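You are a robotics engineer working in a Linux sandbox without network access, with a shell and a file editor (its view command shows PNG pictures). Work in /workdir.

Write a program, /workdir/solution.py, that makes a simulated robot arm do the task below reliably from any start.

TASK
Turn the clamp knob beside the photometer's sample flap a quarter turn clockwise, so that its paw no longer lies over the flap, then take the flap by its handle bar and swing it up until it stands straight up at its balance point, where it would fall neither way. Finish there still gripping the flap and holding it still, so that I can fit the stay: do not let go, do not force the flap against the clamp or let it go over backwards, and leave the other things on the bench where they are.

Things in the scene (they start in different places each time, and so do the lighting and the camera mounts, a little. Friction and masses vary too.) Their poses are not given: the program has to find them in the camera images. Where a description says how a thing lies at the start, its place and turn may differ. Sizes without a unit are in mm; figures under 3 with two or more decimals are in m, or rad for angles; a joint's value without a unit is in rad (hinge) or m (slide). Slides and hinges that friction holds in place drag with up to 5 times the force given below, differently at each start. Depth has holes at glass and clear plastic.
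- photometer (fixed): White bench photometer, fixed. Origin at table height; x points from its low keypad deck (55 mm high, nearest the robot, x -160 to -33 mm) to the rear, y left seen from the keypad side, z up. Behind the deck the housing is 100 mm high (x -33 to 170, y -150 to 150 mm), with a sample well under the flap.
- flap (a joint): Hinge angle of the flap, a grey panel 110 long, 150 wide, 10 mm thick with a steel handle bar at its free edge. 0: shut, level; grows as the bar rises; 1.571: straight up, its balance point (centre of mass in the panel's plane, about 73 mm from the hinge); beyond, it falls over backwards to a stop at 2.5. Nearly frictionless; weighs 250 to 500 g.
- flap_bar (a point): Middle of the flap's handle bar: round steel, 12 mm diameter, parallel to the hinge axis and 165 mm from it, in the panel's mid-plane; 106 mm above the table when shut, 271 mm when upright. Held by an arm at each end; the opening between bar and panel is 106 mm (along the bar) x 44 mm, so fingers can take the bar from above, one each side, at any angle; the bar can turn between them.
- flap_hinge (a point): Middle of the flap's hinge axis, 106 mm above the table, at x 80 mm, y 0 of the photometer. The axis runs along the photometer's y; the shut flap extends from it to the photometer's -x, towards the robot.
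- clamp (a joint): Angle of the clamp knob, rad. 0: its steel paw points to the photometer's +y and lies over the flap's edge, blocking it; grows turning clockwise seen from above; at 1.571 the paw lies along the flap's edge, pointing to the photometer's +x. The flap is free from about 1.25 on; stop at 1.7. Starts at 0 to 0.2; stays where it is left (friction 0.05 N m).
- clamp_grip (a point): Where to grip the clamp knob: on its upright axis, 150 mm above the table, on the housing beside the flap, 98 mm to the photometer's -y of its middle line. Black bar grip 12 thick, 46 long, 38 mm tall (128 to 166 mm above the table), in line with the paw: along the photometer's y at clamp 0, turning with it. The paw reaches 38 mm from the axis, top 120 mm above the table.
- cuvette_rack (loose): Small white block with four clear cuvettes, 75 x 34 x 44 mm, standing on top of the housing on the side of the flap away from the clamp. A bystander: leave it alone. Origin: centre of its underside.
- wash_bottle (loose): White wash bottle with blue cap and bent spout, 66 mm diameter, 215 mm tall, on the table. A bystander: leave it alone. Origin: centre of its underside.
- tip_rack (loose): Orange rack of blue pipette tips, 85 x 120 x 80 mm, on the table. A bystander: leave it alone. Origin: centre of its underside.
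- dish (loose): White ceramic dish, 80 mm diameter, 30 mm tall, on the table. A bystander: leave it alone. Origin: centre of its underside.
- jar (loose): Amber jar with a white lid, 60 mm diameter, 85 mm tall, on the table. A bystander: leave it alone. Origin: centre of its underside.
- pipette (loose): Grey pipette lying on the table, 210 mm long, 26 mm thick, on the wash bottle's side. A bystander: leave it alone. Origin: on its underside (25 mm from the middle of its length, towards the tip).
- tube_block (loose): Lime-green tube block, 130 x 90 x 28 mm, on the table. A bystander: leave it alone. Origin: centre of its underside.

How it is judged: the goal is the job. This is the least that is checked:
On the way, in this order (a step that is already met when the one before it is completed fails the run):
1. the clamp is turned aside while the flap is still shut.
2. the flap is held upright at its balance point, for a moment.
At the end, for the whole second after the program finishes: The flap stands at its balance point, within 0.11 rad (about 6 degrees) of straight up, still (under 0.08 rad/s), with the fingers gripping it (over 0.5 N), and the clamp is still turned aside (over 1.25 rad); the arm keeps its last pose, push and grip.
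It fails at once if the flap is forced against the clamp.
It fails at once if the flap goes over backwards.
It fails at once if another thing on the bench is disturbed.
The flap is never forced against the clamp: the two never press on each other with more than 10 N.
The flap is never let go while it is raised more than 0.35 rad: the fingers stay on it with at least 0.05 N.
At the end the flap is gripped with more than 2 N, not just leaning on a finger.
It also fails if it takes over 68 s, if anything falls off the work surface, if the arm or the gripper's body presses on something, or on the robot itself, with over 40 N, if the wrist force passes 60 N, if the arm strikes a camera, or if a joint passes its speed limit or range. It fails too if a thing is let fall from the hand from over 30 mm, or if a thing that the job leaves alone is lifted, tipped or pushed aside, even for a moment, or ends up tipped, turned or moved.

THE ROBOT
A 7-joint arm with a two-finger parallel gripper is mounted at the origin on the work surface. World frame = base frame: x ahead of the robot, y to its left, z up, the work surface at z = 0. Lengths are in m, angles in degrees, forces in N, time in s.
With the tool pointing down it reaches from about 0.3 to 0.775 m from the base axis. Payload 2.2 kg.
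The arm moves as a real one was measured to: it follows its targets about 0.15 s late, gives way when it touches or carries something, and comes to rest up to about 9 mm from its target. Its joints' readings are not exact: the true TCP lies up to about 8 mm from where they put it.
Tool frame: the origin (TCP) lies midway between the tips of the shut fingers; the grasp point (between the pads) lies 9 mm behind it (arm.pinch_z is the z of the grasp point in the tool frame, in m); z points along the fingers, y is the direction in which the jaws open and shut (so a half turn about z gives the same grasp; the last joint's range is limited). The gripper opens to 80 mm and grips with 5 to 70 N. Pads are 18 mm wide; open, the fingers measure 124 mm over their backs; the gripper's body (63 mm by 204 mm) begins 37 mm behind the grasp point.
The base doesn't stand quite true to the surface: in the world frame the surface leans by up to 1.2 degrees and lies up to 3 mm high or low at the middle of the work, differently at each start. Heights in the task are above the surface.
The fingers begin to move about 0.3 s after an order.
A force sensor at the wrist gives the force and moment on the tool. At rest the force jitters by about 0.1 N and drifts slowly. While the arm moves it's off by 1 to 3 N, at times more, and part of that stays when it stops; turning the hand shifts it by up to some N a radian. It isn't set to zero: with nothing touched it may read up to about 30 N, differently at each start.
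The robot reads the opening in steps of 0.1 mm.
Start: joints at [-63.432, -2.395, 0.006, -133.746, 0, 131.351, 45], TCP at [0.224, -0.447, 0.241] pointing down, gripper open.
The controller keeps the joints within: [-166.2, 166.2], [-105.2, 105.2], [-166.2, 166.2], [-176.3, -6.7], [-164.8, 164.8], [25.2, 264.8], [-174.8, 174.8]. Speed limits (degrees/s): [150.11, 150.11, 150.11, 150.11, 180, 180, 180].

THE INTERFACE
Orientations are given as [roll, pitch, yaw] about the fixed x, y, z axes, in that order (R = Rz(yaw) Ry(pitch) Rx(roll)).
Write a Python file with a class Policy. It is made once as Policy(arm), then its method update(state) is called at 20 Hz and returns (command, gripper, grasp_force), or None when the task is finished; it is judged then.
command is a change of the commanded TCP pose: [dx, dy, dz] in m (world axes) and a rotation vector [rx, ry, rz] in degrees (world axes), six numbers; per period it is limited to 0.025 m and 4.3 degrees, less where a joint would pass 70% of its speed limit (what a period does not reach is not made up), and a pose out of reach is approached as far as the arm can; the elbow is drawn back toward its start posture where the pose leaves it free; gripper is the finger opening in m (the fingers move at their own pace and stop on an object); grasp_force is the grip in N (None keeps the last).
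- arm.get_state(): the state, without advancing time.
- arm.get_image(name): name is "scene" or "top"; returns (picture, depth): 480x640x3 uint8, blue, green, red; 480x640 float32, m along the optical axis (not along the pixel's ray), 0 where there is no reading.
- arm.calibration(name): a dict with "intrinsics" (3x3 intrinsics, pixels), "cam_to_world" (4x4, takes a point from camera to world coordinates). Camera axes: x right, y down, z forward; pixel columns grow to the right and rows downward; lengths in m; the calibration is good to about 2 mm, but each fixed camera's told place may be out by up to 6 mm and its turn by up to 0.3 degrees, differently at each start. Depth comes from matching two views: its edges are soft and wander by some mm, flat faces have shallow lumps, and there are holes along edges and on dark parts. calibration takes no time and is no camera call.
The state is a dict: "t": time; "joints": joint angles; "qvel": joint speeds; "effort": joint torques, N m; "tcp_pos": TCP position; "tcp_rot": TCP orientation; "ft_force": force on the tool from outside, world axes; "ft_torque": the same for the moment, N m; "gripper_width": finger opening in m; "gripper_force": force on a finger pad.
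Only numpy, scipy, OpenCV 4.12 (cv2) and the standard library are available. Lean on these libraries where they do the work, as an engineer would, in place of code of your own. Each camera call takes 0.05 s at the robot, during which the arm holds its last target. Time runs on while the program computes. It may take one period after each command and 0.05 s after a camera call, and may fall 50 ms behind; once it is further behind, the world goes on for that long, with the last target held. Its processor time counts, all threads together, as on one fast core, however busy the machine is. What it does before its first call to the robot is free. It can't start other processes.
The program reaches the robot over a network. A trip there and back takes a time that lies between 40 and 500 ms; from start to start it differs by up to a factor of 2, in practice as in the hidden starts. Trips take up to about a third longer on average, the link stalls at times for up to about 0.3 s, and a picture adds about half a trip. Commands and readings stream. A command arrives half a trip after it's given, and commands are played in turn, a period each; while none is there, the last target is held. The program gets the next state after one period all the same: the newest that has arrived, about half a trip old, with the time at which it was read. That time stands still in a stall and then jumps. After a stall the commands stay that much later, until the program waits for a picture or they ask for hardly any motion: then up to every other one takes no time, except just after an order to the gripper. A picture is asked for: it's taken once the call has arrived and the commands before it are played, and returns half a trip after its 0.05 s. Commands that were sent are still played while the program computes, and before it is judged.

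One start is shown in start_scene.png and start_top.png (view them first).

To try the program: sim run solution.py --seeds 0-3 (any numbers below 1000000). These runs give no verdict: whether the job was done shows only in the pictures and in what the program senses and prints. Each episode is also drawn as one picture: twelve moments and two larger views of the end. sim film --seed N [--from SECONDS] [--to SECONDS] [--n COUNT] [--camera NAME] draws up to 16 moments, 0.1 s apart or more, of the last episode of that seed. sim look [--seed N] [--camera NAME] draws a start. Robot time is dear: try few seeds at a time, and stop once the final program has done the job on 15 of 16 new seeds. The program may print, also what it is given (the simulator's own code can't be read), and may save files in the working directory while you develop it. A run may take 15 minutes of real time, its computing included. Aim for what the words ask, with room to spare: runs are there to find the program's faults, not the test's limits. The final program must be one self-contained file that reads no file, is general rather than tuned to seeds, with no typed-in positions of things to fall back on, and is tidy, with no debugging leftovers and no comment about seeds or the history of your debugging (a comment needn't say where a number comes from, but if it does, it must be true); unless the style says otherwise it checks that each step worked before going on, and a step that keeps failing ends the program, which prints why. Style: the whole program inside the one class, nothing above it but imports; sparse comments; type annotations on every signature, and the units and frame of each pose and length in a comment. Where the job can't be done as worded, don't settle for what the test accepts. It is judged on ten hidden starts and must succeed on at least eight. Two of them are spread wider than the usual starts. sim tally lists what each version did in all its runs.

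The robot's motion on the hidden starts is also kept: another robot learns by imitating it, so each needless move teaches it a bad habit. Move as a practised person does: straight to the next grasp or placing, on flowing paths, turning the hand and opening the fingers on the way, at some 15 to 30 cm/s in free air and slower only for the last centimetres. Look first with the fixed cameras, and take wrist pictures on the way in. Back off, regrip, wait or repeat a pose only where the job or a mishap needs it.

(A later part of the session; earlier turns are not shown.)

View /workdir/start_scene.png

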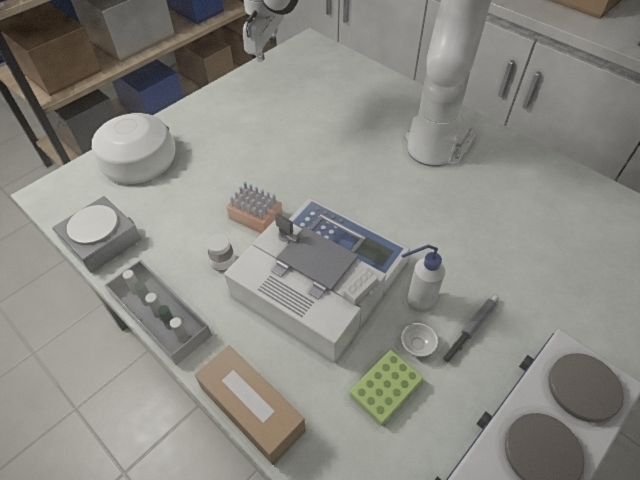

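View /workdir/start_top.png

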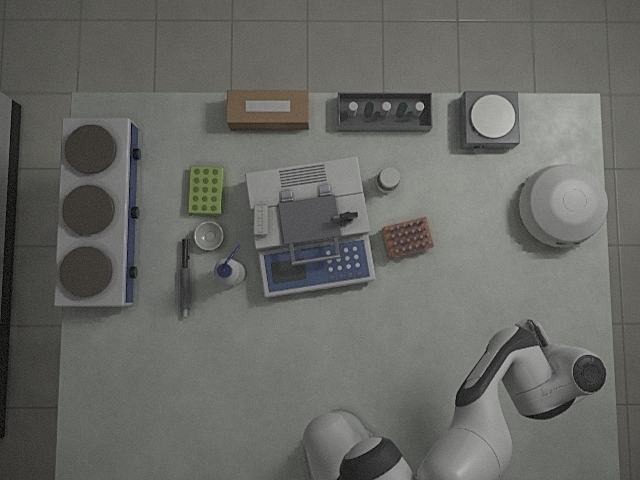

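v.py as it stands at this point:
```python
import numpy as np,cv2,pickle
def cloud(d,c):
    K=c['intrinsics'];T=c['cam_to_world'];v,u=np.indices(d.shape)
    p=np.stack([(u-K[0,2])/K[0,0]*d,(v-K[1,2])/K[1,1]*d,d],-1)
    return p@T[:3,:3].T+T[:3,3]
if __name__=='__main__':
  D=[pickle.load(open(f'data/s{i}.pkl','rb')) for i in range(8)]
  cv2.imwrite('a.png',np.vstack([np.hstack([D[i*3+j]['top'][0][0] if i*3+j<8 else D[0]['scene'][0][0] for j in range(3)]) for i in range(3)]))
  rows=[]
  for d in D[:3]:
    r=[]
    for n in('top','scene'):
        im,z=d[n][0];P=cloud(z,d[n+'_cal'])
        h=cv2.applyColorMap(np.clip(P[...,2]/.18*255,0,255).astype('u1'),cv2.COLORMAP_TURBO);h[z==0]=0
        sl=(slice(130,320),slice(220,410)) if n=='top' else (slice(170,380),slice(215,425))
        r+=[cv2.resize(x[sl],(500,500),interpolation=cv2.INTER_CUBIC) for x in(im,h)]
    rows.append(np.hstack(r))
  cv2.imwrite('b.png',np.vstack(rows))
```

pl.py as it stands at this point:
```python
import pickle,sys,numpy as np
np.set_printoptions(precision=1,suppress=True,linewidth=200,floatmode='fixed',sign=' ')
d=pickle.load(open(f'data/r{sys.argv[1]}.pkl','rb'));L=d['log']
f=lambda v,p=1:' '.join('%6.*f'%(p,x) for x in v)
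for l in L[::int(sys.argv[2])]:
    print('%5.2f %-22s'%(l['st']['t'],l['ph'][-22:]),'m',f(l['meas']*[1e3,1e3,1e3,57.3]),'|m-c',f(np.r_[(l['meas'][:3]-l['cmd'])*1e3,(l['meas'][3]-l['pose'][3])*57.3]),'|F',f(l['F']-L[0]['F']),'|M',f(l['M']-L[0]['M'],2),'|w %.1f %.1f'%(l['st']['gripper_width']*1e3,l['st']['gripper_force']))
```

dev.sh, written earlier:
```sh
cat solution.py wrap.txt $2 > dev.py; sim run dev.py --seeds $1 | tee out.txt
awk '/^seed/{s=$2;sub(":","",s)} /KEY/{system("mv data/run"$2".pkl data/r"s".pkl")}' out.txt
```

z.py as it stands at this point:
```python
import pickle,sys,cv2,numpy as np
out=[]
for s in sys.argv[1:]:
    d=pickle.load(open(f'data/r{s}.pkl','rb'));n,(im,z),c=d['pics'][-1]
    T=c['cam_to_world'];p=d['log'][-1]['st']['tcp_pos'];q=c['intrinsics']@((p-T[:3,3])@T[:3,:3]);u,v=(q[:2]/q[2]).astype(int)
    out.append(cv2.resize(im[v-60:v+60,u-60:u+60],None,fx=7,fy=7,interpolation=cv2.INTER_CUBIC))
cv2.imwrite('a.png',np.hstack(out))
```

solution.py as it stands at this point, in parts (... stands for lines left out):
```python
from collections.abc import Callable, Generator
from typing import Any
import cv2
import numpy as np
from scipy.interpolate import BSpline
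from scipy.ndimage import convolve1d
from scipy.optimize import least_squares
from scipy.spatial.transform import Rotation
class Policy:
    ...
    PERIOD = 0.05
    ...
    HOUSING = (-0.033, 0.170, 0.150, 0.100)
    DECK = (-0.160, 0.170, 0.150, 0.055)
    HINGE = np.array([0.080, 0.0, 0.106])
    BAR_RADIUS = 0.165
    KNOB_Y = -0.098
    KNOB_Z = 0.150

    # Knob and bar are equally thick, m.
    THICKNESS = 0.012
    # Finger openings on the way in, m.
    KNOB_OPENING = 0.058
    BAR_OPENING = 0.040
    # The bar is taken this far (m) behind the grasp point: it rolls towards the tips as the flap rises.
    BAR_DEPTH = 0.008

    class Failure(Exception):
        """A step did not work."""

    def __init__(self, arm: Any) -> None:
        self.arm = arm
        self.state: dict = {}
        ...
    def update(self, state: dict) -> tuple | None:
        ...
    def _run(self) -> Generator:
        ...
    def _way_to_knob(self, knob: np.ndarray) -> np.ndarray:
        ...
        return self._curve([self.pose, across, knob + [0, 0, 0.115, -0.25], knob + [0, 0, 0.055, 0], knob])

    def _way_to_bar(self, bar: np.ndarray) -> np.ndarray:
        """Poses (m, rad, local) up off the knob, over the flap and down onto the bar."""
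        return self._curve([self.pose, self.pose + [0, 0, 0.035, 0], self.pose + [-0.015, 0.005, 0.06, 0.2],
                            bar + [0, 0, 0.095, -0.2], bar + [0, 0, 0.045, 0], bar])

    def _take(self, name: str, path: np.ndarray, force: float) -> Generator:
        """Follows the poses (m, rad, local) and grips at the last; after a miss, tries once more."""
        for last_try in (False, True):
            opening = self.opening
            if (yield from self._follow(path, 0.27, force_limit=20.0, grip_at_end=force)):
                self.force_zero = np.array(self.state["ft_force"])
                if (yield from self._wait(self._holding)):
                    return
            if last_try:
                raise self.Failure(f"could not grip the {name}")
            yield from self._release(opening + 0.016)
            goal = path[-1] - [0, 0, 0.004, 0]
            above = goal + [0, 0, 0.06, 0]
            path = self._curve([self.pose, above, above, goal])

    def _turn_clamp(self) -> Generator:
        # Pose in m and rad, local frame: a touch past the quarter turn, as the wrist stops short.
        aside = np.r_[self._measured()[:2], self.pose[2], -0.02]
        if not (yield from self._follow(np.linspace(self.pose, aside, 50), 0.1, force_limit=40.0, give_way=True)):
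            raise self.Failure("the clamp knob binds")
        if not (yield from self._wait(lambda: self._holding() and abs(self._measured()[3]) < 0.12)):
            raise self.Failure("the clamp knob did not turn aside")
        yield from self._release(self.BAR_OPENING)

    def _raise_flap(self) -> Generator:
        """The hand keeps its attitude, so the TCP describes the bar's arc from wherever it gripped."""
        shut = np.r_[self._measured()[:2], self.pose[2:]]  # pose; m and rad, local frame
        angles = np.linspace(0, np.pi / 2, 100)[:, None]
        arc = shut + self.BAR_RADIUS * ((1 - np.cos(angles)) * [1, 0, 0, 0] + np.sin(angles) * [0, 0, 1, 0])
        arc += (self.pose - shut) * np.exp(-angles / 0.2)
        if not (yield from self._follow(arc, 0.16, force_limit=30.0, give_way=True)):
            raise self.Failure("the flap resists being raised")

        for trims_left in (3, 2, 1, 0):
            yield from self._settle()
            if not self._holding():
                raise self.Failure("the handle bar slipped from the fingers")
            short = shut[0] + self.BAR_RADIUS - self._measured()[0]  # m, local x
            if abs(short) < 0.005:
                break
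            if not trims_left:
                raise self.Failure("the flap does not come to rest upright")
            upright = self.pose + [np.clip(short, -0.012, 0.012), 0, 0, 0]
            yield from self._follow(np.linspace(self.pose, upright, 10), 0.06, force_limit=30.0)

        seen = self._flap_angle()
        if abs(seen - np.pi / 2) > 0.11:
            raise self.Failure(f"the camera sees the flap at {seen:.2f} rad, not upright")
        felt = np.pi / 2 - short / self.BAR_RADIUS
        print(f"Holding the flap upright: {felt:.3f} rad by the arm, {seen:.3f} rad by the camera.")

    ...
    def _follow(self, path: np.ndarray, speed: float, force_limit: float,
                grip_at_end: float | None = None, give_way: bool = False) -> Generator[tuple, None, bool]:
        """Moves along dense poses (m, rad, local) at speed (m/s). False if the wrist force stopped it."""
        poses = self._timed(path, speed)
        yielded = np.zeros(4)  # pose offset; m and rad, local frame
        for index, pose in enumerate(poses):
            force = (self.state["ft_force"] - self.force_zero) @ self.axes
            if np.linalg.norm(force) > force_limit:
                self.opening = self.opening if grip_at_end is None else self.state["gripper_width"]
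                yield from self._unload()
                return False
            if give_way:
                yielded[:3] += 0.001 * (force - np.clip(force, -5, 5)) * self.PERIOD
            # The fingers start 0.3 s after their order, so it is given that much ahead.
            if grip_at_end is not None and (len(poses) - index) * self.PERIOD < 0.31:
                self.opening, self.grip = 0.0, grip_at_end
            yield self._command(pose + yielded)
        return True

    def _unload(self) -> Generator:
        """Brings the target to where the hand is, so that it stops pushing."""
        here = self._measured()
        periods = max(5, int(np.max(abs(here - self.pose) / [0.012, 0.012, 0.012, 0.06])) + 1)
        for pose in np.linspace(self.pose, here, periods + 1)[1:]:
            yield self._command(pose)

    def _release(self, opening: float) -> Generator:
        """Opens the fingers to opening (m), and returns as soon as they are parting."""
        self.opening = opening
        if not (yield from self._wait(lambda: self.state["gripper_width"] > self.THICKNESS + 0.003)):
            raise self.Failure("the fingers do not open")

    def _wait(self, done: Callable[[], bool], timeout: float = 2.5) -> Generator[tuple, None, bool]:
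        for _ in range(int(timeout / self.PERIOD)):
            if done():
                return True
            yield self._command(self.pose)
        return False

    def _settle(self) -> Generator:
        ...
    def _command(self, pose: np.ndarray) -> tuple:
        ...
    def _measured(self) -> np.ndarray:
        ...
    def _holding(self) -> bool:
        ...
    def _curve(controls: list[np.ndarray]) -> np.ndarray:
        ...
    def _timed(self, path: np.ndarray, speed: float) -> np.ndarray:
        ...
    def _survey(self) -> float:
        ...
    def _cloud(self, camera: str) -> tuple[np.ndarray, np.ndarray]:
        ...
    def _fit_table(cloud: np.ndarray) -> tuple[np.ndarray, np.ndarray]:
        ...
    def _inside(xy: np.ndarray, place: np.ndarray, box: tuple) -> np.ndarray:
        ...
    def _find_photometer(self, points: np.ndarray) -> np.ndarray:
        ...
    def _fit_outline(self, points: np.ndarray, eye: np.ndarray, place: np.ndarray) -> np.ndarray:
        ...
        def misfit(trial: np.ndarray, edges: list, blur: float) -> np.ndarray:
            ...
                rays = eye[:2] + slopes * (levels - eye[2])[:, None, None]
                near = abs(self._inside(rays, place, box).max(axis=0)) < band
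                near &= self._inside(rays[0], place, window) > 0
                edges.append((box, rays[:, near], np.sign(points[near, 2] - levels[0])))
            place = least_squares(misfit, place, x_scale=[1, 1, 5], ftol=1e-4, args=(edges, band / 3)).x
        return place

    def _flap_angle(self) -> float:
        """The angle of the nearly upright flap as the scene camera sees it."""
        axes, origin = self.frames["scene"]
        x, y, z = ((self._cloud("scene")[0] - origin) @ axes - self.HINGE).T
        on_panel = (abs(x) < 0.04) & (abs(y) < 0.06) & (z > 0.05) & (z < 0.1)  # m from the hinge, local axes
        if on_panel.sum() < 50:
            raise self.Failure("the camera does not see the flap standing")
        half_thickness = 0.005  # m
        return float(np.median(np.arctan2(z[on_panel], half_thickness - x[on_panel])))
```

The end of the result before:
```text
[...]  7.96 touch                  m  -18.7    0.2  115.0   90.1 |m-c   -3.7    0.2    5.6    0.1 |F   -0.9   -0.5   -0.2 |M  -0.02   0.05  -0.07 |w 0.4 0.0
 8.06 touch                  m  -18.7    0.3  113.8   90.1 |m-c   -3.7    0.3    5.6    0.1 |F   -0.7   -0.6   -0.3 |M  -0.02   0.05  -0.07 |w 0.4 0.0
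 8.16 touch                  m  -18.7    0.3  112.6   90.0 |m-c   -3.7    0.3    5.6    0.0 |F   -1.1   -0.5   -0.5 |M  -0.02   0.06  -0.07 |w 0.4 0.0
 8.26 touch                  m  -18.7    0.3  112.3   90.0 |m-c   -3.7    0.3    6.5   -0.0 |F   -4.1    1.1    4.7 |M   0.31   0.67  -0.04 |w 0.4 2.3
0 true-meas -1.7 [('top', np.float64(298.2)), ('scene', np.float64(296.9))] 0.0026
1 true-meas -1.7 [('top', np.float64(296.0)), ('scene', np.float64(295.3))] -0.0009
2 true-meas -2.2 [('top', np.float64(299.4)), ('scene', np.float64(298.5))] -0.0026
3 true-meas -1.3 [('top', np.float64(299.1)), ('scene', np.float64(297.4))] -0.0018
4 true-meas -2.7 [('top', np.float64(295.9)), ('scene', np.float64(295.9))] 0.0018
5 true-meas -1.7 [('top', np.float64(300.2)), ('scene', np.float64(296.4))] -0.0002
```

```bash
cd /workdir; cat > edit.py <<'E'
s=open('solution.py').read()
def rep(a,b):
    global s
    assert s.count(a)==1,a
    s=s.replace(a,b)
def between(a,b,new):
    global s
    i=s.index(a);j=s.index(b,i);s=s[:i]+new+s[j:]
rep("BAR_OPENING = 0.040","BAR_OPENING = 0.044")
rep("    BAR_DEPTH = 0.008\n","    BAR_DEPTH = 0.004\n    # From the TCP up the tool's axis to the top of the wrist, m.\n    WRIST_TOP = 0.297\n")
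between("    def _take(","    def _raise_flap",'''    def _take(self, name: str, path: np.ndarray, force: float) -> Generator:
        """Follows the poses (m, rad, local) and grips at the last; after a miss, tries once more."""
        opening = self.opening
        if (yield from self._try_grip(path, force)):
            return
        print(f"Missed the {name}; trying again.")
        self.opening = opening + 0.018
        yield from self._await_opening(opening)
        above = path[-1] + [0, 0, 0.045, 0]  # pose; m and rad, local frame
        yield from self._follow(np.linspace(self.pose, above, 20), 0.15, force_limit=45.0)
        yield from self._settle()
        self._calibrate_height()
        if not (yield from self._try_grip(np.linspace(self.pose, path[-1], 20), force)):
            raise self.Failure(f"could not grip the {name}")

    def _try_grip(self, path: np.ndarray, force: float) -> Generator[tuple, None, bool]:
        """Follows the poses (m, rad, local) and shuts the fingers with force (N). True if they hold."""
        if not (yield from self._follow(path, 0.27, force_limit=15.0, grip_at_end=force)):
            return False
        self.force_zero = np.array(self.state["ft_force"])
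        yield from self._wait(lambda: self._holding() or self.state["gripper_width"] < self.THICKNESS / 2)
        return self._holding()

    def _turn_clamp(self) -> Generator:
        # Pose in m and rad, local frame: a touch past the quarter turn, as the wrist stops short.
        aside = np.r_[self._measured()[:2], self.pose[2], -0.03]
        if not (yield from self._follow(np.linspace(self.pose, aside, 50), 0.1, force_limit=40.0, give_way=True)):
            raise self.Failure("the clamp knob binds")
        if not (yield from self._wait(lambda: self._holding() and abs(self._measured()[3]) < 0.12)):
            raise self.Failure("the clamp knob did not turn aside")
        # Unloading and the picture fill the time that the fingers take to start.
        self.opening = self.BAR_OPENING
        yield from self._glide(np.r_[self._measured()[:2], self.pose[2:]])
        self._calibrate_height()
        yield from self._await_opening(self.THICKNESS + 0.003)

''')
rep("force_limit=30.0, give_way=True","force_limit=30.0")
rep("yield from self._unload()","yield from self._glide(self._measured())")
rep("yielded[:3] += 0.001 * (force - np.clip(force, -5, 5)) * self.PERIOD","yielded[:2] += 0.0012 * (force - np.clip(force, -4, 4))[:2] * self.PERIOD")
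between("    def _unload(","    def _wait(",'''    def _glide(self, goal: np.ndarray) -> Generator:
        """Takes the target quickly to a pose (m, rad, local) where the hand already is, so that it stops pushing."""
        periods = max(3, int(np.max(abs(goal - self.pose) / [0.012, 0.012, 0.012, 0.06])) + 1)
        for pose in np.linspace(self.pose, goal, periods + 1)[1:]:
            yield self._command(pose)

    def _await_opening(self, width: float) -> Generator:
        """Waits until the fingers are more than width (m) apart."""
        if not (yield from self._wait(lambda: self.state["gripper_width"] > width)):
            raise self.Failure("the fingers do not open")

''')
rep("    def _flap_angle(",'''    def _calibrate_height(self) -> None:
        """Shifts the local frame so that the joints give the hand's height as the scene camera sees it."""
        expected = self._measured()[:3] + [0, 0, self.WRIST_TOP]  # m, local frame
        x, y, z = (self._scene_points() - expected).T
        on_wrist = (np.hypot(x, y) < 0.022) & (abs(z) < 0.025)
        if on_wrist.sum() < 30:
            print("The wrist is not to be seen; going by the joints' readings.")
            return
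        error = np.median(z[on_wrist])  # m, local z
        self.origin = self.origin - error * self.axes[:, 2]
        self.pose = self.pose + [0, 0, error, 0]

    def _scene_points(self) -> np.ndarray:
        """A fresh view from the scene camera; m, local frame."""
        axes, origin = self.frames["scene"]
        return (self._cloud("scene")[0] - origin) @ axes

    def _flap_angle(''')
rep('''        axes, origin = self.frames["scene"]
        x, y, z = ((self._cloud("scene")[0] - origin) @ axes - self.HINGE).T''','''        x, y, z = (self._scene_points() - self.HINGE).T''')
rep("self.pose + [0, 0, 0.035, 0], self.pose + [-0.015, 0.005, 0.06, 0.2]","self.pose + [0, 0, 0.04, 0], self.pose + [-0.015, 0, 0.06, 0.15]")
open('solution.py','w').write(s)
E
python3 edit.py
cat > sm.py <<'E'
import pickle,sys,numpy as np,cv2
from v import cloud
ims=[]
for s in sys.argv[1:]:
    d=pickle.load(open(f'data/r{s}.pkl','rb'));L=d['log']
    sw=[l for l in L if 'raise' in l['ph']];tu=[l for l in L if 'turn' in l['ph']]
    o0=np.mean([f[1] for f in d['frames'].values()],0)
    n,(im,z),c=d['pics'][-1];R,o=d['frames'][n];P=((cloud(z,c)-o)@R)[z>0]-[.08,0,.106]
    k=(abs(P[:,0])<.04)&(abs(P[:,1])<.06)&(P[:,2]>.025)&(P[:,2]<.098)
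    sl=np.pi/2+np.polyfit(P[k,2],P[k,0],1)[0] if k.sum()>50 else 0
    T=c['cam_to_world'];q=c['intrinsics']@((o+R@[.03,0,.17]-T[:3,3])@T[:3,:3]);u,v=(q[:2]/q[2]).astype(int)
    x=cv2.resize(im[v-100:v+100,u-120:u+120],None,fx=2,fy=2,interpolation=cv2.INTER_CUBIC);cv2.putText(x,s,(5,25),0,.8,(0,0,255),2);ims.append(x)
    if not sw: print(s,'no swing');continue
    held=[l for l in tu if l['st']['gripper_width']<.013]
    print(s,'at',(o0[:2]*1e3).round(),'yaw %3.0f'%np.degrees(np.arctan2(R[1,0],R[0,0])),'dz %4.1f'%((o0[2]/2-d['origin'][2])*1e3),'turn dxy',((held[-1]['meas']-tu[0]['meas'])[:2]*1e3).round(),'clamp %.2f'%(np.pi/2-held[-1]['meas'][3]),
      'depth %.1f->%.1f'%(106-sw[0]['meas'][2]*1e3,271-sw[-1]['meas'][2]*1e3),'w %.1f-%.1f'%(min(l['st']['gripper_width'] for l in sw)*1e3,max(l['st']['gripper_width'] for l in sw)*1e3),'gmin %.0f'%min(l['st']['gripper_force'] for l in sw),
      'Fsw %.0f'%max(np.linalg.norm(l['F']-L[L.index(sw[0]) if 0 else len(L)-len(sw)-8]['F']) for l in sw),'slope %.3f'%sl,'trims',sum(a['ph']!=b['ph'] and 'follow' in b['ph'] for a,b in zip(sw,sw[1:])))
while len(ims)%4:ims.append(ims[0]*0)
cv2.imwrite('a.png',np.vstack([np.hstack(ims[i:i+4]) for i in range(0,len(ims),4)]))
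E
bash dev.sh 1-4 | grep -v -E "KEY|drawn|printed"; python3 sm.py 1 2 3 4; python3 pl.py 2 2 | tail -n +30
```

View /workdir/a.png

```text
seed 1: ran (13.53 s, 0.13 s of it while the program computed)
  peaks (forces smoothed over 0.04 s; joint_speed as a share of its limit): {'wrist_N': 14.39, 'joint_speed': 0.41}
    Holding the flap upright: 1.567 rad by the arm, 1.553 rad by the camera.
seed 2: ran (13.22 s, 0.13 s of it while the program computed)
  peaks (forces smoothed over 0.04 s; joint_speed as a share of its limit): {'wrist_N': 9.99, 'joint_speed': 0.41}
    Holding the flap upright: 1.560 rad by the arm, 1.538 rad by the camera.
seed 3: ran (13.12 s, 0.13 s of it while the program computed)
  peaks (forces smoothed over 0.04 s; joint_speed as a share of its limit): {'wrist_N': 10.3, 'joint_speed': 0.41}
    Holding the flap upright: 1.555 rad by the arm, 1.542 rad by the camera.
seed 4: ran (13.13 s, 0.12 s of it while the program computed)
  peaks (forces smoothed over 0.04 s; joint_speed as a share of its limit): {'wrist_N': 10.93, 'joint_speed': 0.42}
    Holding the flap upright: 1.561 rad by the arm, 1.559 rad by the camera.
4 run
1 at [554.  -9.] yaw  11 dz -6.8 turn dxy [ 13. -14.] clamp 1.57 depth 9.8->3.1 w 9.8-11.8 gmin 20 Fsw 10 slope 1.546 trims 0
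2 at [552. -37.] yaw -14 dz -3.4 turn dxy [ 7. -8.] clamp 1.58 depth 9.4->5.8 w 11.6-11.8 gmin 20 Fsw 8 slope 1.559 trims 0
3 at [584. -12.] yaw  22 dz -3.8 turn dxy [ 4. -5.] clamp 1.57 depth 9.5->2.6 w 11.3-11.6 gmin 20 Fsw 12 slope 1.531 trims 0
4 at [502.  56.] yaw  25 dz -5.1 turn dxy [ 8. -9.] clamp 1.57 depth 9.4->5.0 w 11.6-11.8 gmin 20 Fsw 10 slope 1.572 trims 0
 3.39 _take/_try_grip/_wait  m   19.5  -96.3  143.8   83.0 |m-c   -5.2    1.7    2.6   -1.3 |F   -0.2    0.2    0.1 |M  -0.14   0.41  -0.10 |w 56.3 0.0
 3.49 _take/_try_grip/_wait  m   19.7  -96.8  142.1   83.1 |m-c   -5.1    1.2    0.9   -1.2 |F   -0.6    0.1   -0.1 |M  -0.14   0.40  -0.10 |w 47.9 0.0
 3.59 _take/_try_grip/_wait  m   19.9  -97.1  142.0   83.2 |m-c   -4.8    0.9    0.8   -1.1 |F   -0.1    0.0    0.4 |M  -0.13   0.38  -0.11 |w 38.2 0.0
 3.69 _take/_try_grip/_wait  m   20.0  -97.3  141.8   83.2 |m-c   -4.7    0.7    0.6   -1.0 |F   -0.3    0.0    0.4 |M  -0.15   0.40  -0.10 |w 28.2 0.0
 3.79 _take/_try_grip/_wait  m   24.0  -97.8  141.7   83.4 |m-c   -0.8    0.2    0.5   -0.9 |F    6.5   -0.2   -2.0 |M  -0.28  -1.24  -0.06 |w 18.2 3.8
 3.89 _turn_clamp/_follow    m   26.9  -98.2  141.6   83.5 |m-c    2.2   -0.2    0.4   -0.7 |F   -1.3    0.9    2.4 |M   0.07   0.44  -0.02 |w 12.5 32.6
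 3.99 _turn_clamp/_follow    m   26.9  -98.1  141.5   83.6 |m-c    2.1   -0.1    0.3    1.0 |F   -1.0    0.5    5.1 |M  -0.03   0.51  -0.01 |w 12.5 32.7
 4.09 _turn_clamp/_follow    m   26.9  -98.1  141.5   83.6 |m-c    2.0   -0.1    0.3    5.8 |F   -0.6    0.0    5.2 |M  -0.06   0.51  -0.03 |w 12.5 32.8
 4.19 _turn_clamp/_follow    m   27.0  -98.2  141.5   83.7 |m-c    1.9   -0.2    0.3   13.1 |F   -1.2    0.4    5.5 |M  -0.00   0.56  -0.03 |w 12.3 33.0
 4.29 _turn_clamp/_follow    m   27.0  -98.3  141.6   83.1 |m-c    1.7   -0.2    0.4   20.3 |F    0.3    1.6    4.4 |M   0.20   0.31   0.02 |w 12.3 33.0
 4.39 _turn_clamp/_follow    m   27.4  -98.4  141.6   79.9 |m-c    1.9   -0.3    0.4   25.0 |F    0.7    0.6    3.0 |M   0.17   0.01   0.04 |w 12.3 33.1
 4.49 _turn_clamp/_follow    m   28.0  -98.5  141.7   74.3 |m-c    2.3   -0.5    0.5   27.2 |F    4.0    1.6   -0.8 |M   0.11  -0.89   0.05 |w 12.5 33.2
 4.59 _turn_clamp/_follow    m   28.8  -98.8  141.7   67.5 |m-c    2.5   -0.7    0.5   28.2 |F    7.7    0.6   -3.2 |M   0.08  -1.37   0.06 |w 12.5 33.2
 4.69 _turn_clamp/_follow    m   29.7  -99.2  141.8   60.1 |m-c    2.6   -1.1    0.6   28.6 |F    8.3   -0.6   -2.3 |M   0.08  -1.52   0.07 |w 12.5 33.2
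 4.79 _turn_clamp/_follow    m   30.5  -99.8  141.8   52.4 |m-c    2.6   -1.6    0.6   28.7 |F    9.5    0.3   -4.3 |M  -0.06  -1.65   0.08 |w 12.3 33.4
 4.89 _turn_clamp/_follow    m   31.4 -100.5  141.8   44.7 |m-c    2.7   -2.3    0.6   28.8 |F    9.2   -1.8   -3.6 |M  -0.07  -1.68   0.08 |w 12.3 33.5
 4.99 _turn_clamp/_follow    m   32.1 -101.4  141.8   36.8 |m-c    2.7   -3.2    0.6   28.7 |F    7.8   -1.6   -5.3 |M   0.02  -1.65   0.08 |w 12.3 33.6
 5.09 _turn_clamp/_follow    m   32.8 -102.1  141.9   29.0 |m-c    2.7   -3.9    0.7   27.1 |F    8.6   -3.0   -5.3 |M  -0.28  -1.61   0.10 |w 12.3 33.6
 5.19 _turn_clamp/_follow    m   33.3 -103.1  141.9   21.2 |m-c    2.7   -4.9    0.7   22.3 |F    7.9   -3.3   -4.0 |M  -0.49  -1.57   0.10 |w 12.2 33.7
 5.29 _turn_clamp/_follow    m   33.6 -104.1  141.9   13.6 |m-c    2.7   -5.8    0.7   15.3 |F    6.5   -2.9   -4.2 |M  -0.53  -1.53   0.09 |w 12.2 33.7
 5.39 _turn_clamp/_wait      m   33.8 -104.9  141.9    7.1 |m-c    2.9   -6.7    0.7    8.8 |F    5.5   -3.2   -3.7 |M  -0.69  -1.46   0.07 |w 12.2 33.8
 5.49 _turn_clamp/_glide     m   33.9 -105.6  141.9    2.9 |m-c    1.0   -2.7    0.7    4.6 |F    4.9   -4.0   -2.8 |M  -0.60  -1.27   0.06 |w 12.1 33.9
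 5.59 p/_await_opening/_wait m   33.9 -105.8  138.6    0.9 |m-c    0.0   -0.5    0.7    2.6 |F    5.1   -4.0   -2.6 |M  -0.75  -1.37   0.08 |w 12.1 33.9
 5.90 p/_await_opening/_wait m   34.1 -106.4  138.6   -0.4 |m-c    0.2   -1.1    0.8    1.3 |F   -0.1   -0.2    0.3 |M   0.06   0.20  -0.04 |w 14.3 0.0
 6.00 take/_try_grip/_follow m   34.1 -106.4  138.5   -0.6 |m-c    0.2   -1.1   -1.3    1.2 |F   -0.1    0.1    0.3 |M   0.08   0.17  -0.04 |w 22.9 0.0
 6.10 take/_try_grip/_follow m   34.1 -106.4  138.6   -0.6 |m-c    0.5   -1.2  -11.8    0.9 |F   -0.2    0.4    0.2 |M   0.09   0.18  -0.04 |w 32.8 0.0
 6.20 take/_try_grip/_follow m   34.1 -106.4  138.6   -0.7 |m-c    3.7   -2.1  -33.0   -1.1 |F   -0.0    0.5    0.2 |M   0.09   0.19  -0.03 |w 41.7 0.0
 6.30 take/_try_grip/_follow m   34.4 -106.4  138.8   -0.7 |m-c   15.6   -8.6  -48.3   -8.6 |F    0.1    0.1   -0.4 |M   0.08   0.23  -0.02 |w 43.7 0.0
 6.40 take/_try_grip/_follow m   36.5 -106.2  143.3   -0.7 |m-c   29.7  -17.5  -47.7  -16.6 |F   -0.5   -0.4   -2.3 |M   0.07   0.19  -0.03 |w 44.0 0.0
 6.50 take/_try_grip/_follow m   37.9 -104.7  158.6    0.4 |m-c   42.7  -26.3  -33.7  -23.5 |F    1.7   -1.3   -0.3 |M   0.01   0.06  -0.08 |w 44.0 0.0
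 6.60 take/_try_grip/_follow m   32.7  -98.4  178.8    5.0 |m-c   49.0  -30.8  -13.6  -26.9 |F    1.1   -2.7    0.9 |M   0.01   0.08  -0.06 |w 44.0 0.0
 6.70 take/_try_grip/_follow m   20.5  -87.3  190.2   11.7 |m-c   47.9  -30.7   -1.2  -28.2 |F    1.0    1.5   -0.2 |M   0.06   0.18  -0.05 |w 44.0 0.0
 6.80 take/_try_grip/_follow m    4.7  -75.1  191.2   19.1 |m-c   43.2  -29.4    1.7  -28.7 |F    2.1    2.5    0.1 |M   0.08   0.26  -0.05 |w 44.0 0.0
 6.90 take/_try_grip/_follow m  -10.3  -63.9  188.3   26.9 |m-c   38.7  -29.1    1.9  -28.9 |F   -0.8   -0.1    0.8 |M   0.06   0.28  -0.07 |w 44.0 0.0
 7.00 take/_try_grip/_follow m  -23.0  -53.5  186.1   34.8 |m-c   36.2  -29.0    4.3  -29.0 |F    1.4    0.3   -0.0 |M   0.04   0.29  -0.07 |w 44.0 0.0
 7.10 take/_try_grip/_follow m  -34.0  -43.3  184.4   42.8 |m-c   34.5  -28.5    9.6  -29.1 |F    0.1    0.9    1.2 |M   0.00   0.28  -0.09 |w 44.0 0.0
 7.20 take/_try_grip/_follow m  -44.9  -32.9  181.8   50.8 |m-c   31.6  -26.4   19.2  -29.1 |F    0.3    0.2    0.2 |M  -0.01   0.31  -0.10 |w 44.0 0.0
 7.30 take/_try_grip/_follow m  -55.8  -22.4  177.5   58.8 |m-c   25.5  -20.8   35.2  -27.5 |F    0.4    0.4    1.7 |M  -0.02   0.33  -0.09 |w 44.0 0.0
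 7.40 take/_try_grip/_follow m  -66.3  -12.6  170.8   66.8 |m-c   16.2  -12.2   44.1  -21.8 |F   -1.0    0.7    0.1 |M  -0.04   0.36  -0.09 |w 44.0 0.0
 7.50 take/_try_grip/_follow m  -76.3   -4.8  160.5   74.7 |m-c    6.4   -4.7   44.3  -14.7 |F    0.4    1.3    0.1 |M  -0.03   0.37  -0.09 |w 44.0 0.0
 7.60 take/_try_grip/_follow m  -85.3   -0.9  146.5   81.0 |m-c   -2.5   -0.8   37.6   -8.7 |F   -0.3    0.5    1.4 |M  -0.05   0.45  -0.07 |w 44.0 0.0
 7.70 take/_try_grip/_follow m  -89.3   -0.6  131.3   84.8 |m-c   -6.5   -0.6   29.3   -5.1 |F   -1.3    0.8   -0.9 |M  -0.12   0.46  -0.08 |w 44.0 0.0
 7.80 take/_try_grip/_follow m  -89.2   -0.5  118.8   86.8 |m-c   -6.4   -0.5   22.4   -3.2 |F   -1.3   -0.1    0.0 |M  -0.16   0.39  -0.09 |w 44.0 0.0
 7.90 take/_try_grip/_follow m  -88.9   -0.3  109.6   87.8 |m-c   -6.1   -0.3   15.9   -2.2 |F   -1.6   -1.0   -0.2 |M  -0.13   0.38  -0.10 |w 44.0 0.0
 8.00 take/_try_grip/_follow m  -88.7   -0.1  103.3   88.3 |m-c   -5.9   -0.1   10.1   -1.7 |F   -0.6    0.2    0.6 |M  -0.15   0.39  -0.10 |w 44.0 0.0
 8.10 _take/_try_grip/_wait  m  -88.6   -0.0   98.6   88.5 |m-c   -5.8   -0.0    5.4   -1.5 |F   -0.1    0.4    1.2 |M  -0.15   0.39  -0.11 |w 44.0 0.0
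 8.20 _take/_try_grip/_wait  m  -88.6   -0.0   95.6   88.6 |m-c   -5.8   -0.0    2.4   -1.4 |F   -0.6    0.1   -0.1 |M  -0.16   0.39  -0.11 |w 42.3 0.0
 8.30 _take/_try_grip/_wait  m  -88.3   -0.0   94.6   88.7 |m-c   -5.5   -0.0    1.4   -1.3 |F   -1.0    0.4   -0.2 |M  -0.16   0.40  -0.10 |w 34.0 0.0
 8.40 _take/_try_grip/_wait  m  -87.9    0.0   94.9   88.7 |m-c   -5.1    0.0    1.7   -1.3 |F   -0.5    0.4    0.0 |M  -0.15   0.39  -0.10 |w 24.1 0.0
 8.50 _take/_try_grip/_wait  m  -84.0   -0.1   96.3   88.7 |m-c   -1.2   -0.1    3.1   -1.3 |F    6.0   -0.5   -1.7 |M  -0.11  -0.85  -0.07 |w 14.3 2.9
 8.60 _raise_flap/_follow    m  -82.9   -0.2   96.1   88.9 |m-c   -0.1   -0.2    1.7   -1.1 |F    3.7    1.1   -2.2 |M   0.10  -0.46   0.04 |w 11.8 19.9
 8.70 _raise_flap/_follow    m  -82.9   -0.1   95.5   89.1 |m-c   -0.3   -0.1   -5.0   -0.9 |F    3.4   -0.4   -1.6 |M  -0.26  -0.47   0.04 |w 11.8 19.8
 8.80 _raise_flap/_follow    m  -82.9   -0.2   95.5   89.1 |m-c   -1.3   -0.1  -17.6   -0.9 |F    3.1   -0.3   -1.7 |M  -0.21  -0.41   0.03 |w 11.8 19.8
 8.90 _raise_flap/_follow    m  -82.8   -0.1   95.5   89.1 |m-c   -3.8   -0.0  -32.8   -0.9 |F    1.3   -0.5   -1.6 |M  -0.28  -0.01   0.03 |w 11.8 19.8
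 9.00 _raise_flap/_follow    m  -82.5   -0.1   95.9   89.2 |m-c   -7.6    0.0  -47.6   -0.8 |F   -4.8   -1.3   -2.0 |M  -0.42   1.18   0.03 |w 11.6 19.8
 9.10 _raise_flap/_follow    m  -82.3   -0.1  100.2   89.2 |m-c  -12.8    0.0  -58.0   -0.8 |F   -5.8   -1.0   -3.4 |M  -0.27   1.55   0.04 |w 11.6 19.8
 9.20 _raise_flap/_follow    m  -81.4   -0.1  111.9   89.4 |m-c  -18.9    0.0  -60.4   -0.6 |F   -7.2    0.2   -4.8 |M  -0.23   2.12   0.09 |w 11.6 20.0
 9.30 _raise_flap/_follow    m  -78.8   -0.2  129.6   89.5 |m-c  -24.4   -0.1  -56.2   -0.5 |F   -7.3   -0.8   -1.4 |M  -0.21   2.15   0.08 |w 11.6 20.0
 9.40 _raise_flap/_follow    m  -73.6   -0.3  149.2   89.5 |m-c  -28.7   -0.2  -49.1   -0.5 |F   -6.9    0.4    0.5 |M  -0.15   1.89   0.08 |w 11.6 20.0
 9.50 _raise_flap/_follow    m  -66.7   -0.5  167.2   89.6 |m-c  -32.3   -0.3  -42.8   -0.4 |F   -6.0   -1.5   -0.7 |M  -0.12   1.75   0.06 |w 11.6 20.0
 9.60 _raise_flap/_follow    m  -59.0   -0.6  182.1   89.6 |m-c  -36.3   -0.4  -38.4   -0.4 |F   -5.9   -1.5    0.3 |M  -0.12   1.94   0.08 |w 11.6 20.0
 9.70 _raise_flap/_follow    m  -50.8   -0.7  195.0   89.5 |m-c  -40.7   -0.6  -34.9   -0.5 |F   -6.5   -1.2    2.6 |M  -0.17   2.18   0.08 |w 11.6 20.0
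 9.80 _raise_flap/_follow    m  -41.0   -0.9  208.1   89.5 |m-c  -44.3   -0.8  -30.0   -0.5 |F   -2.9   -0.9   -1.6 |M  -0.09   1.21   0.07 |w 11.6 20.0
 9.90 _raise_flap/_follow    m  -28.7   -1.1  221.3   89.5 |m-c  -46.1   -0.9  -23.6   -0.5 |F   -1.3   -0.5   -2.0 |M  -0.07   0.81   0.07 |w 11.6 20.0
10.00 _raise_flap/_follow    m  -16.9   -1.3  231.7   89.5 |m-c  -47.5   -1.1  -18.2   -0.5 |F   -4.1   -0.0    1.0 |M  -0.16   1.14   0.08 |w 11.6 20.0
10.10 _raise_flap/_follow    m   -4.8   -1.4  240.5   89.4 |m-c  -46.8   -1.3  -12.7   -0.6 |F   -2.6   -1.1    0.4 |M  -0.23   1.28   0.09 |w 11.6 20.0
10.20 _raise_flap/_follow    m    8.3   -1.6  248.5   89.4 |m-c  -43.3   -1.4   -6.9   -0.6 |F   -4.2   -2.0    2.2 |M  -0.28   1.34   0.09 |w 11.6 20.0
10.30 _raise_flap/_follow    m   21.3   -1.8  254.8   89.4 |m-c  -38.4   -1.6   -1.9   -0.6 |F   -3.0   -1.5    3.2 |M  -0.34   1.41   0.08 |w 11.6 20.0
10.40 _raise_flap/_follow    m   33.1   -1.9  259.4   89.4 |m-c  -33.7   -1.8    1.9   -0.6 |F   -3.5   -1.4    2.6 |M  -0.37   1.13   0.08 |w 11.6 20.0
10.50 _raise_flap/_follow    m   43.7   -2.0  261.9   89.4 |m-c  -29.9   -1.9    3.9   -0.6 |F   -3.7   -1.7    6.0 |M  -0.49   1.22   0.07 |w 11.6 20.0
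10.60 _raise_flap/_follow    m   52.8   -2.2  263.5   89.3 |m-c  -26.2   -2.0    5.3   -0.7 |F   -3.0   -1.6    6.0 |M  -0.48   1.16   0.08 |w 11.6 20.0
10.70 _raise_flap/_follow    m   60.7   -2.2  264.4   89.3 |m-c  -21.0   -2.1    6.2   -0.7 |F   -2.3   -0.3    6.1 |M  -0.52   1.08   0.08 |w 11.6 20.0
10.80 _raise_flap/_follow    m   67.8   -2.3  265.0   89.3 |m-c  -14.4   -2.1    6.8   -0.7 |F   -2.5   -2.4    6.6 |M  -0.55   0.99   0.07 |w 11.6 20.0
10.90 ise_flap/_settle/_wait m   74.0   -2.3  265.2   89.3 |m-c   -8.2   -2.2    7.0   -0.7 |F   -1.8   -2.4    7.5 |M  -0.58   0.90   0.07 |w 11.6 20.0
11.00 ise_flap/_settle/_wait m   78.3   -2.4  265.2   89.3 |m-c   -3.9   -2.2    7.0   -0.7 |F   -1.4   -2.6    6.9 |M  -0.60   0.84   0.06 |w 11.6 20.0
11.10 ise_flap/_settle/_wait m   80.2   -2.4  265.2   89.3 |m-c   -2.0   -2.2    7.0   -0.7 |F   -1.8   -2.5    7.0 |M  -0.63   0.84   0.07 |w 11.6 20.0
11.20 ise_flap/_settle/_wait m   80.5   -2.4  265.2   89.3 |m-c   -1.7   -2.2    7.0   -0.7 |F   -1.6   -2.2    6.9 |M  -0.64   0.84   0.07 |w 11.6 20.0
```

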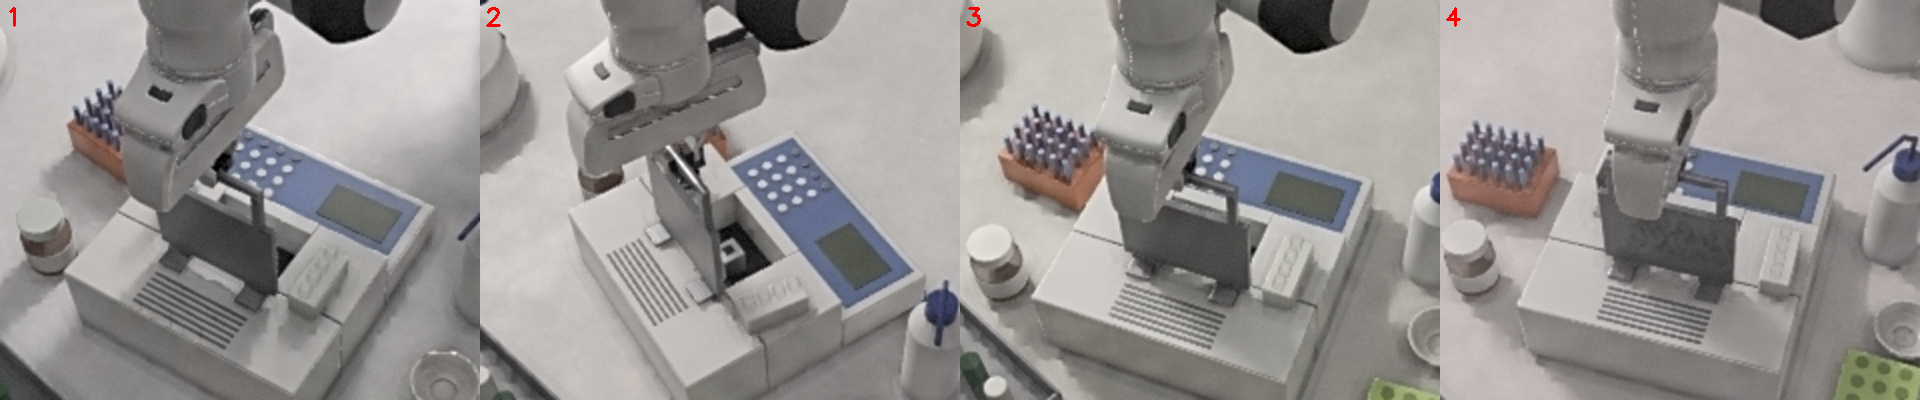

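```bash
cd /workdir; python3 pl.py 1 1 | awk '$1>8.3 && $1<10' | cut -c1-6,29-110,135-; cat > h3.py <<'E'
import pickle,numpy as np
from v import cloud
from scipy.spatial.transform import Rotation as Ro
from scipy.optimize import least_squares
tr=[-1.7,-1.7,-2.2,-1.3,-2.7,-1.7]
for f,i in [('t',i) for i in range(6)]+[('r',i) for i in(1,2,3,4)]:
    d=pickle.load(open(f'data/{f}{i}.pkl','rb'))
    l=[l for l in d['log'] if l['ph']=='pic' or 'await' in l['ph']][0 if f=='r' else -1]
    n,(im,z),c=d['pics'][3 if f=='t' else 2];R,o=d['frames'][n]
    o0=np.mean([f[1] for f in d['frames'].values()],0)*[1,1,.5]
    m=(l['st']['tcp_pos']-o0)@d['axes'];ax=-Ro.from_euler('xyz',l['st']['tcp_rot'],degrees=True).as_matrix()[:,2]@d['axes']
    P=((cloud(z,c)-o)@R)[z>0]-m-.297*ax
    r=np.hypot(P[:,0],P[:,1]);k=(r<.022)&(abs(P[:,2])<.025)
    k2=(r<.05)&(abs(P[:,2])<.025)
    print(f,i,'tilt mm',(ax[:2]*297).round(1),'med %.1f'%(np.median(P[k,2])*1e3-tr[i]),'p95 %.1f'%(np.percentile(P[k2,2],95)*1e3-tr[i]),'p80 %.1f'%(np.percentile(P[k2,2],80)*1e3-tr[i]),(P[k2,:2].mean(0)*1e3).round(1))
E
python3 h3.py
```

```text
 8.35  m  -87.4    2.1   99.0   88.5 |m-c   -4.1    2.1    5.8   -1.5 |F   -1.0    2.6  -0.02 |w 44.0 0.0
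 8.40  m  -87.3    2.2   96.9   88.6 |m-c   -4.0    2.2    3.7   -1.4 |F   -0.2    2.4  -0.02 |w 44.0 0.0
 8.45  m  -87.3    2.2   95.5   88.6 |m-c   -3.9    2.2    2.3   -1.4 |F   -0.2    2.6  -0.02 |w 42.9 0.0
 8.50  m  -87.2    2.2   94.6   88.6 |m-c   -3.8    2.2    1.4   -1.4 |F   -0.5    2.6  -0.02 |w 39.2 0.0
 8.55  m  -87.1    2.2   94.2   88.7 |m-c   -3.8    2.2    1.0   -1.3 |F   -0.7    2.8  -0.03 |w 34.7 0.0
 8.60  m  -87.0    2.2   94.3   88.7 |m-c   -3.6    2.2    1.1   -1.3 |F   -0.7    2.9  -0.02 |w 30.0 0.0
 8.65  m  -86.9    2.1   94.3   88.7 |m-c   -3.6    2.1    1.1   -1.3 |F   -0.8    2.7  -0.03 |w 25.0 0.0
 8.70  m  -86.7    2.1   94.4   88.7 |m-c   -3.3    2.1    1.2   -1.3 |F    8.3    2.7  -0.01 |w 20.0 6.0
 8.75  m  -84.1    2.1   95.4   88.8 |m-c   -0.7    2.1    2.2   -1.2 |F    6.6    1.3  -0.01 |w 15.0 3.7
 8.80  m  -82.3    1.9   96.2   88.9 |m-c    1.1    1.9    2.8   -1.1 |F   -2.7    2.5   0.14 |w 11.8 19.9
 8.85  m  -82.5    1.9   95.8   89.0 |m-c    0.8    1.9    1.5   -1.0 |F    3.9    2.2   0.14 |w 11.8 19.9
 8.90  m  -82.5    1.9   95.7   89.1 |m-c    0.7    1.7   -0.9   -0.9 |F    3.6    2.5   0.13 |w 11.8 19.9
 8.95  m  -82.5    1.9   95.6   89.1 |m-c    0.5    1.5   -4.9   -0.9 |F    3.6    2.4   0.12 |w 11.8 19.8
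 9.00  m  -82.5    1.9   95.6   89.2 |m-c    0.0    1.3  -10.5   -0.8 |F    3.6    2.4   0.12 |w 11.8 19.8
 9.05  m  -82.5    1.9   95.6   89.2 |m-c   -0.8    1.0  -17.4   -0.8 |F    3.6    2.5   0.12 |w 11.8 19.8
 9.10  m  -82.4    1.9   95.6   89.2 |m-c   -2.0    0.8  -24.9   -0.8 |F    2.9    2.5   0.11 |w 11.8 19.8
 9.15  m  -82.4    1.9   95.7   89.2 |m-c   -3.5    0.6  -32.6   -0.8 |F    1.7    2.6   0.12 |w 11.8 19.8
 9.20  m  -82.3    1.9   95.7   89.2 |m-c   -5.3    0.5  -40.1   -0.8 |F   -0.5    3.0   0.12 |w 11.8 19.8
 9.25  m  -82.1    1.9   96.0   89.2 |m-c   -7.5    0.3  -47.4   -0.8 |F   -3.1    3.5   0.14 |w 11.8 19.8
 9.30  m  -82.0    1.8   97.1   89.3 |m-c  -10.0    0.2  -53.7   -0.8 |F   -3.9    3.9   0.14 |w 11.8 19.8
 9.35  m  -81.9    1.8   99.9   89.3 |m-c  -12.8    0.1  -58.2   -0.7 |F   -5.8    2.9   0.14 |w 11.8 19.8
 9.40  m  -81.6    1.8  104.7   89.3 |m-c  -15.8    0.1  -60.5   -0.7 |F   -7.2    4.0   0.17 |w 11.8 19.9
 9.45  m  -81.0    1.8  111.4   89.4 |m-c  -18.9    0.1  -60.8   -0.6 |F   -8.1    4.6   0.18 |w 11.6 20.0
 9.50  m  -80.0    1.9  119.7   89.4 |m-c  -21.8    0.1  -59.4   -0.6 |F   -8.4    3.5   0.18 |w 11.6 20.0
 9.55  m  -78.4    1.8  129.1   89.5 |m-c  -24.5   -0.0  -56.6   -0.5 |F   -7.0    4.5   0.17 |w 11.6 20.0
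 9.60  m  -76.2    1.8  138.9   89.6 |m-c  -26.8   -0.0  -53.1   -0.4 |F   -7.5    4.6   0.16 |w 11.6 20.0
 9.65  m  -73.4    1.8  148.8   89.7 |m-c  -28.8   -0.1  -49.5   -0.3 |F   -6.0    2.2   0.15 |w 11.6 20.0
 9.70  m  -70.0    1.8  158.1   89.8 |m-c  -30.7   -0.1  -46.1   -0.2 |F   -4.9    2.7   0.15 |w 11.6 20.0
 9.75  m  -66.5    1.8  166.7   89.9 |m-c  -32.5   -0.1  -43.2   -0.1 |F   -5.6    3.3   0.13 |w 11.6 20.0
 9.80  m  -62.8    1.8  174.4   90.1 |m-c  -34.5   -0.1  -40.9    0.0 |F   -5.8    2.1   0.12 |w 11.6 20.0
 9.85  m  -59.0    1.7  181.4   90.2 |m-c  -36.7   -0.2  -39.1    0.1 |F   -6.3    2.7   0.11 |w 11.6 20.0
 9.90  m  -55.1    1.7  187.9   90.3 |m-c  -39.0   -0.2  -37.4    0.2 |F   -7.3    3.1   0.11 |w 11.6 20.0
 9.95  m  -51.0    1.7  194.2   90.3 |m-c  -41.3   -0.2  -35.7    0.3 |F   -7.1    3.2   0.07 |w 11.6 20.0
t 0 tilt mm [ 5.  -1.1] med -0.7 p95 2.9 p80 0.3 [ 5.6 10.6]
t 1 tilt mm [ 4.8 -2. ] med -2.6 p95 2.4 p80 -1.1 [ 5.1 18.3]
t 2 tilt mm [ 5.1 -1.5] med 0.2 p95 3.6 p80 0.9 [ 0.2 16.9]
t 3 tilt mm [ 5.  -1.8] med -0.5 p95 2.8 p80 -0.1 [7.5 9.3]
t 4 tilt mm [ 3.8 -4.4] med -2.0 p95 3.1 p80 -0.1 [ 6.3 10.8]
t 5 tilt mm [ 5.4 -2.1] med -1.4 p95 2.4 p80 -0.3 [ 2.4 12. ]
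r 1 tilt mm [-6.2  6.6] med -3.5 p95 1.2 p80 -1.9 [ 6.4 17.2]
r 2 tilt mm [-3.9  3.8] med -0.2 p95 2.8 p80 0.1 [ 1.3 17.1]
r 3 tilt mm [-2.1  3.1] med -1.9 p95 1.7 p80 -1.5 [8.9 9.2]
r 4 tilt mm [-3.1  4.6] med -1.5 p95 1.9 p80 -0.6 [7.2 9.8]
```

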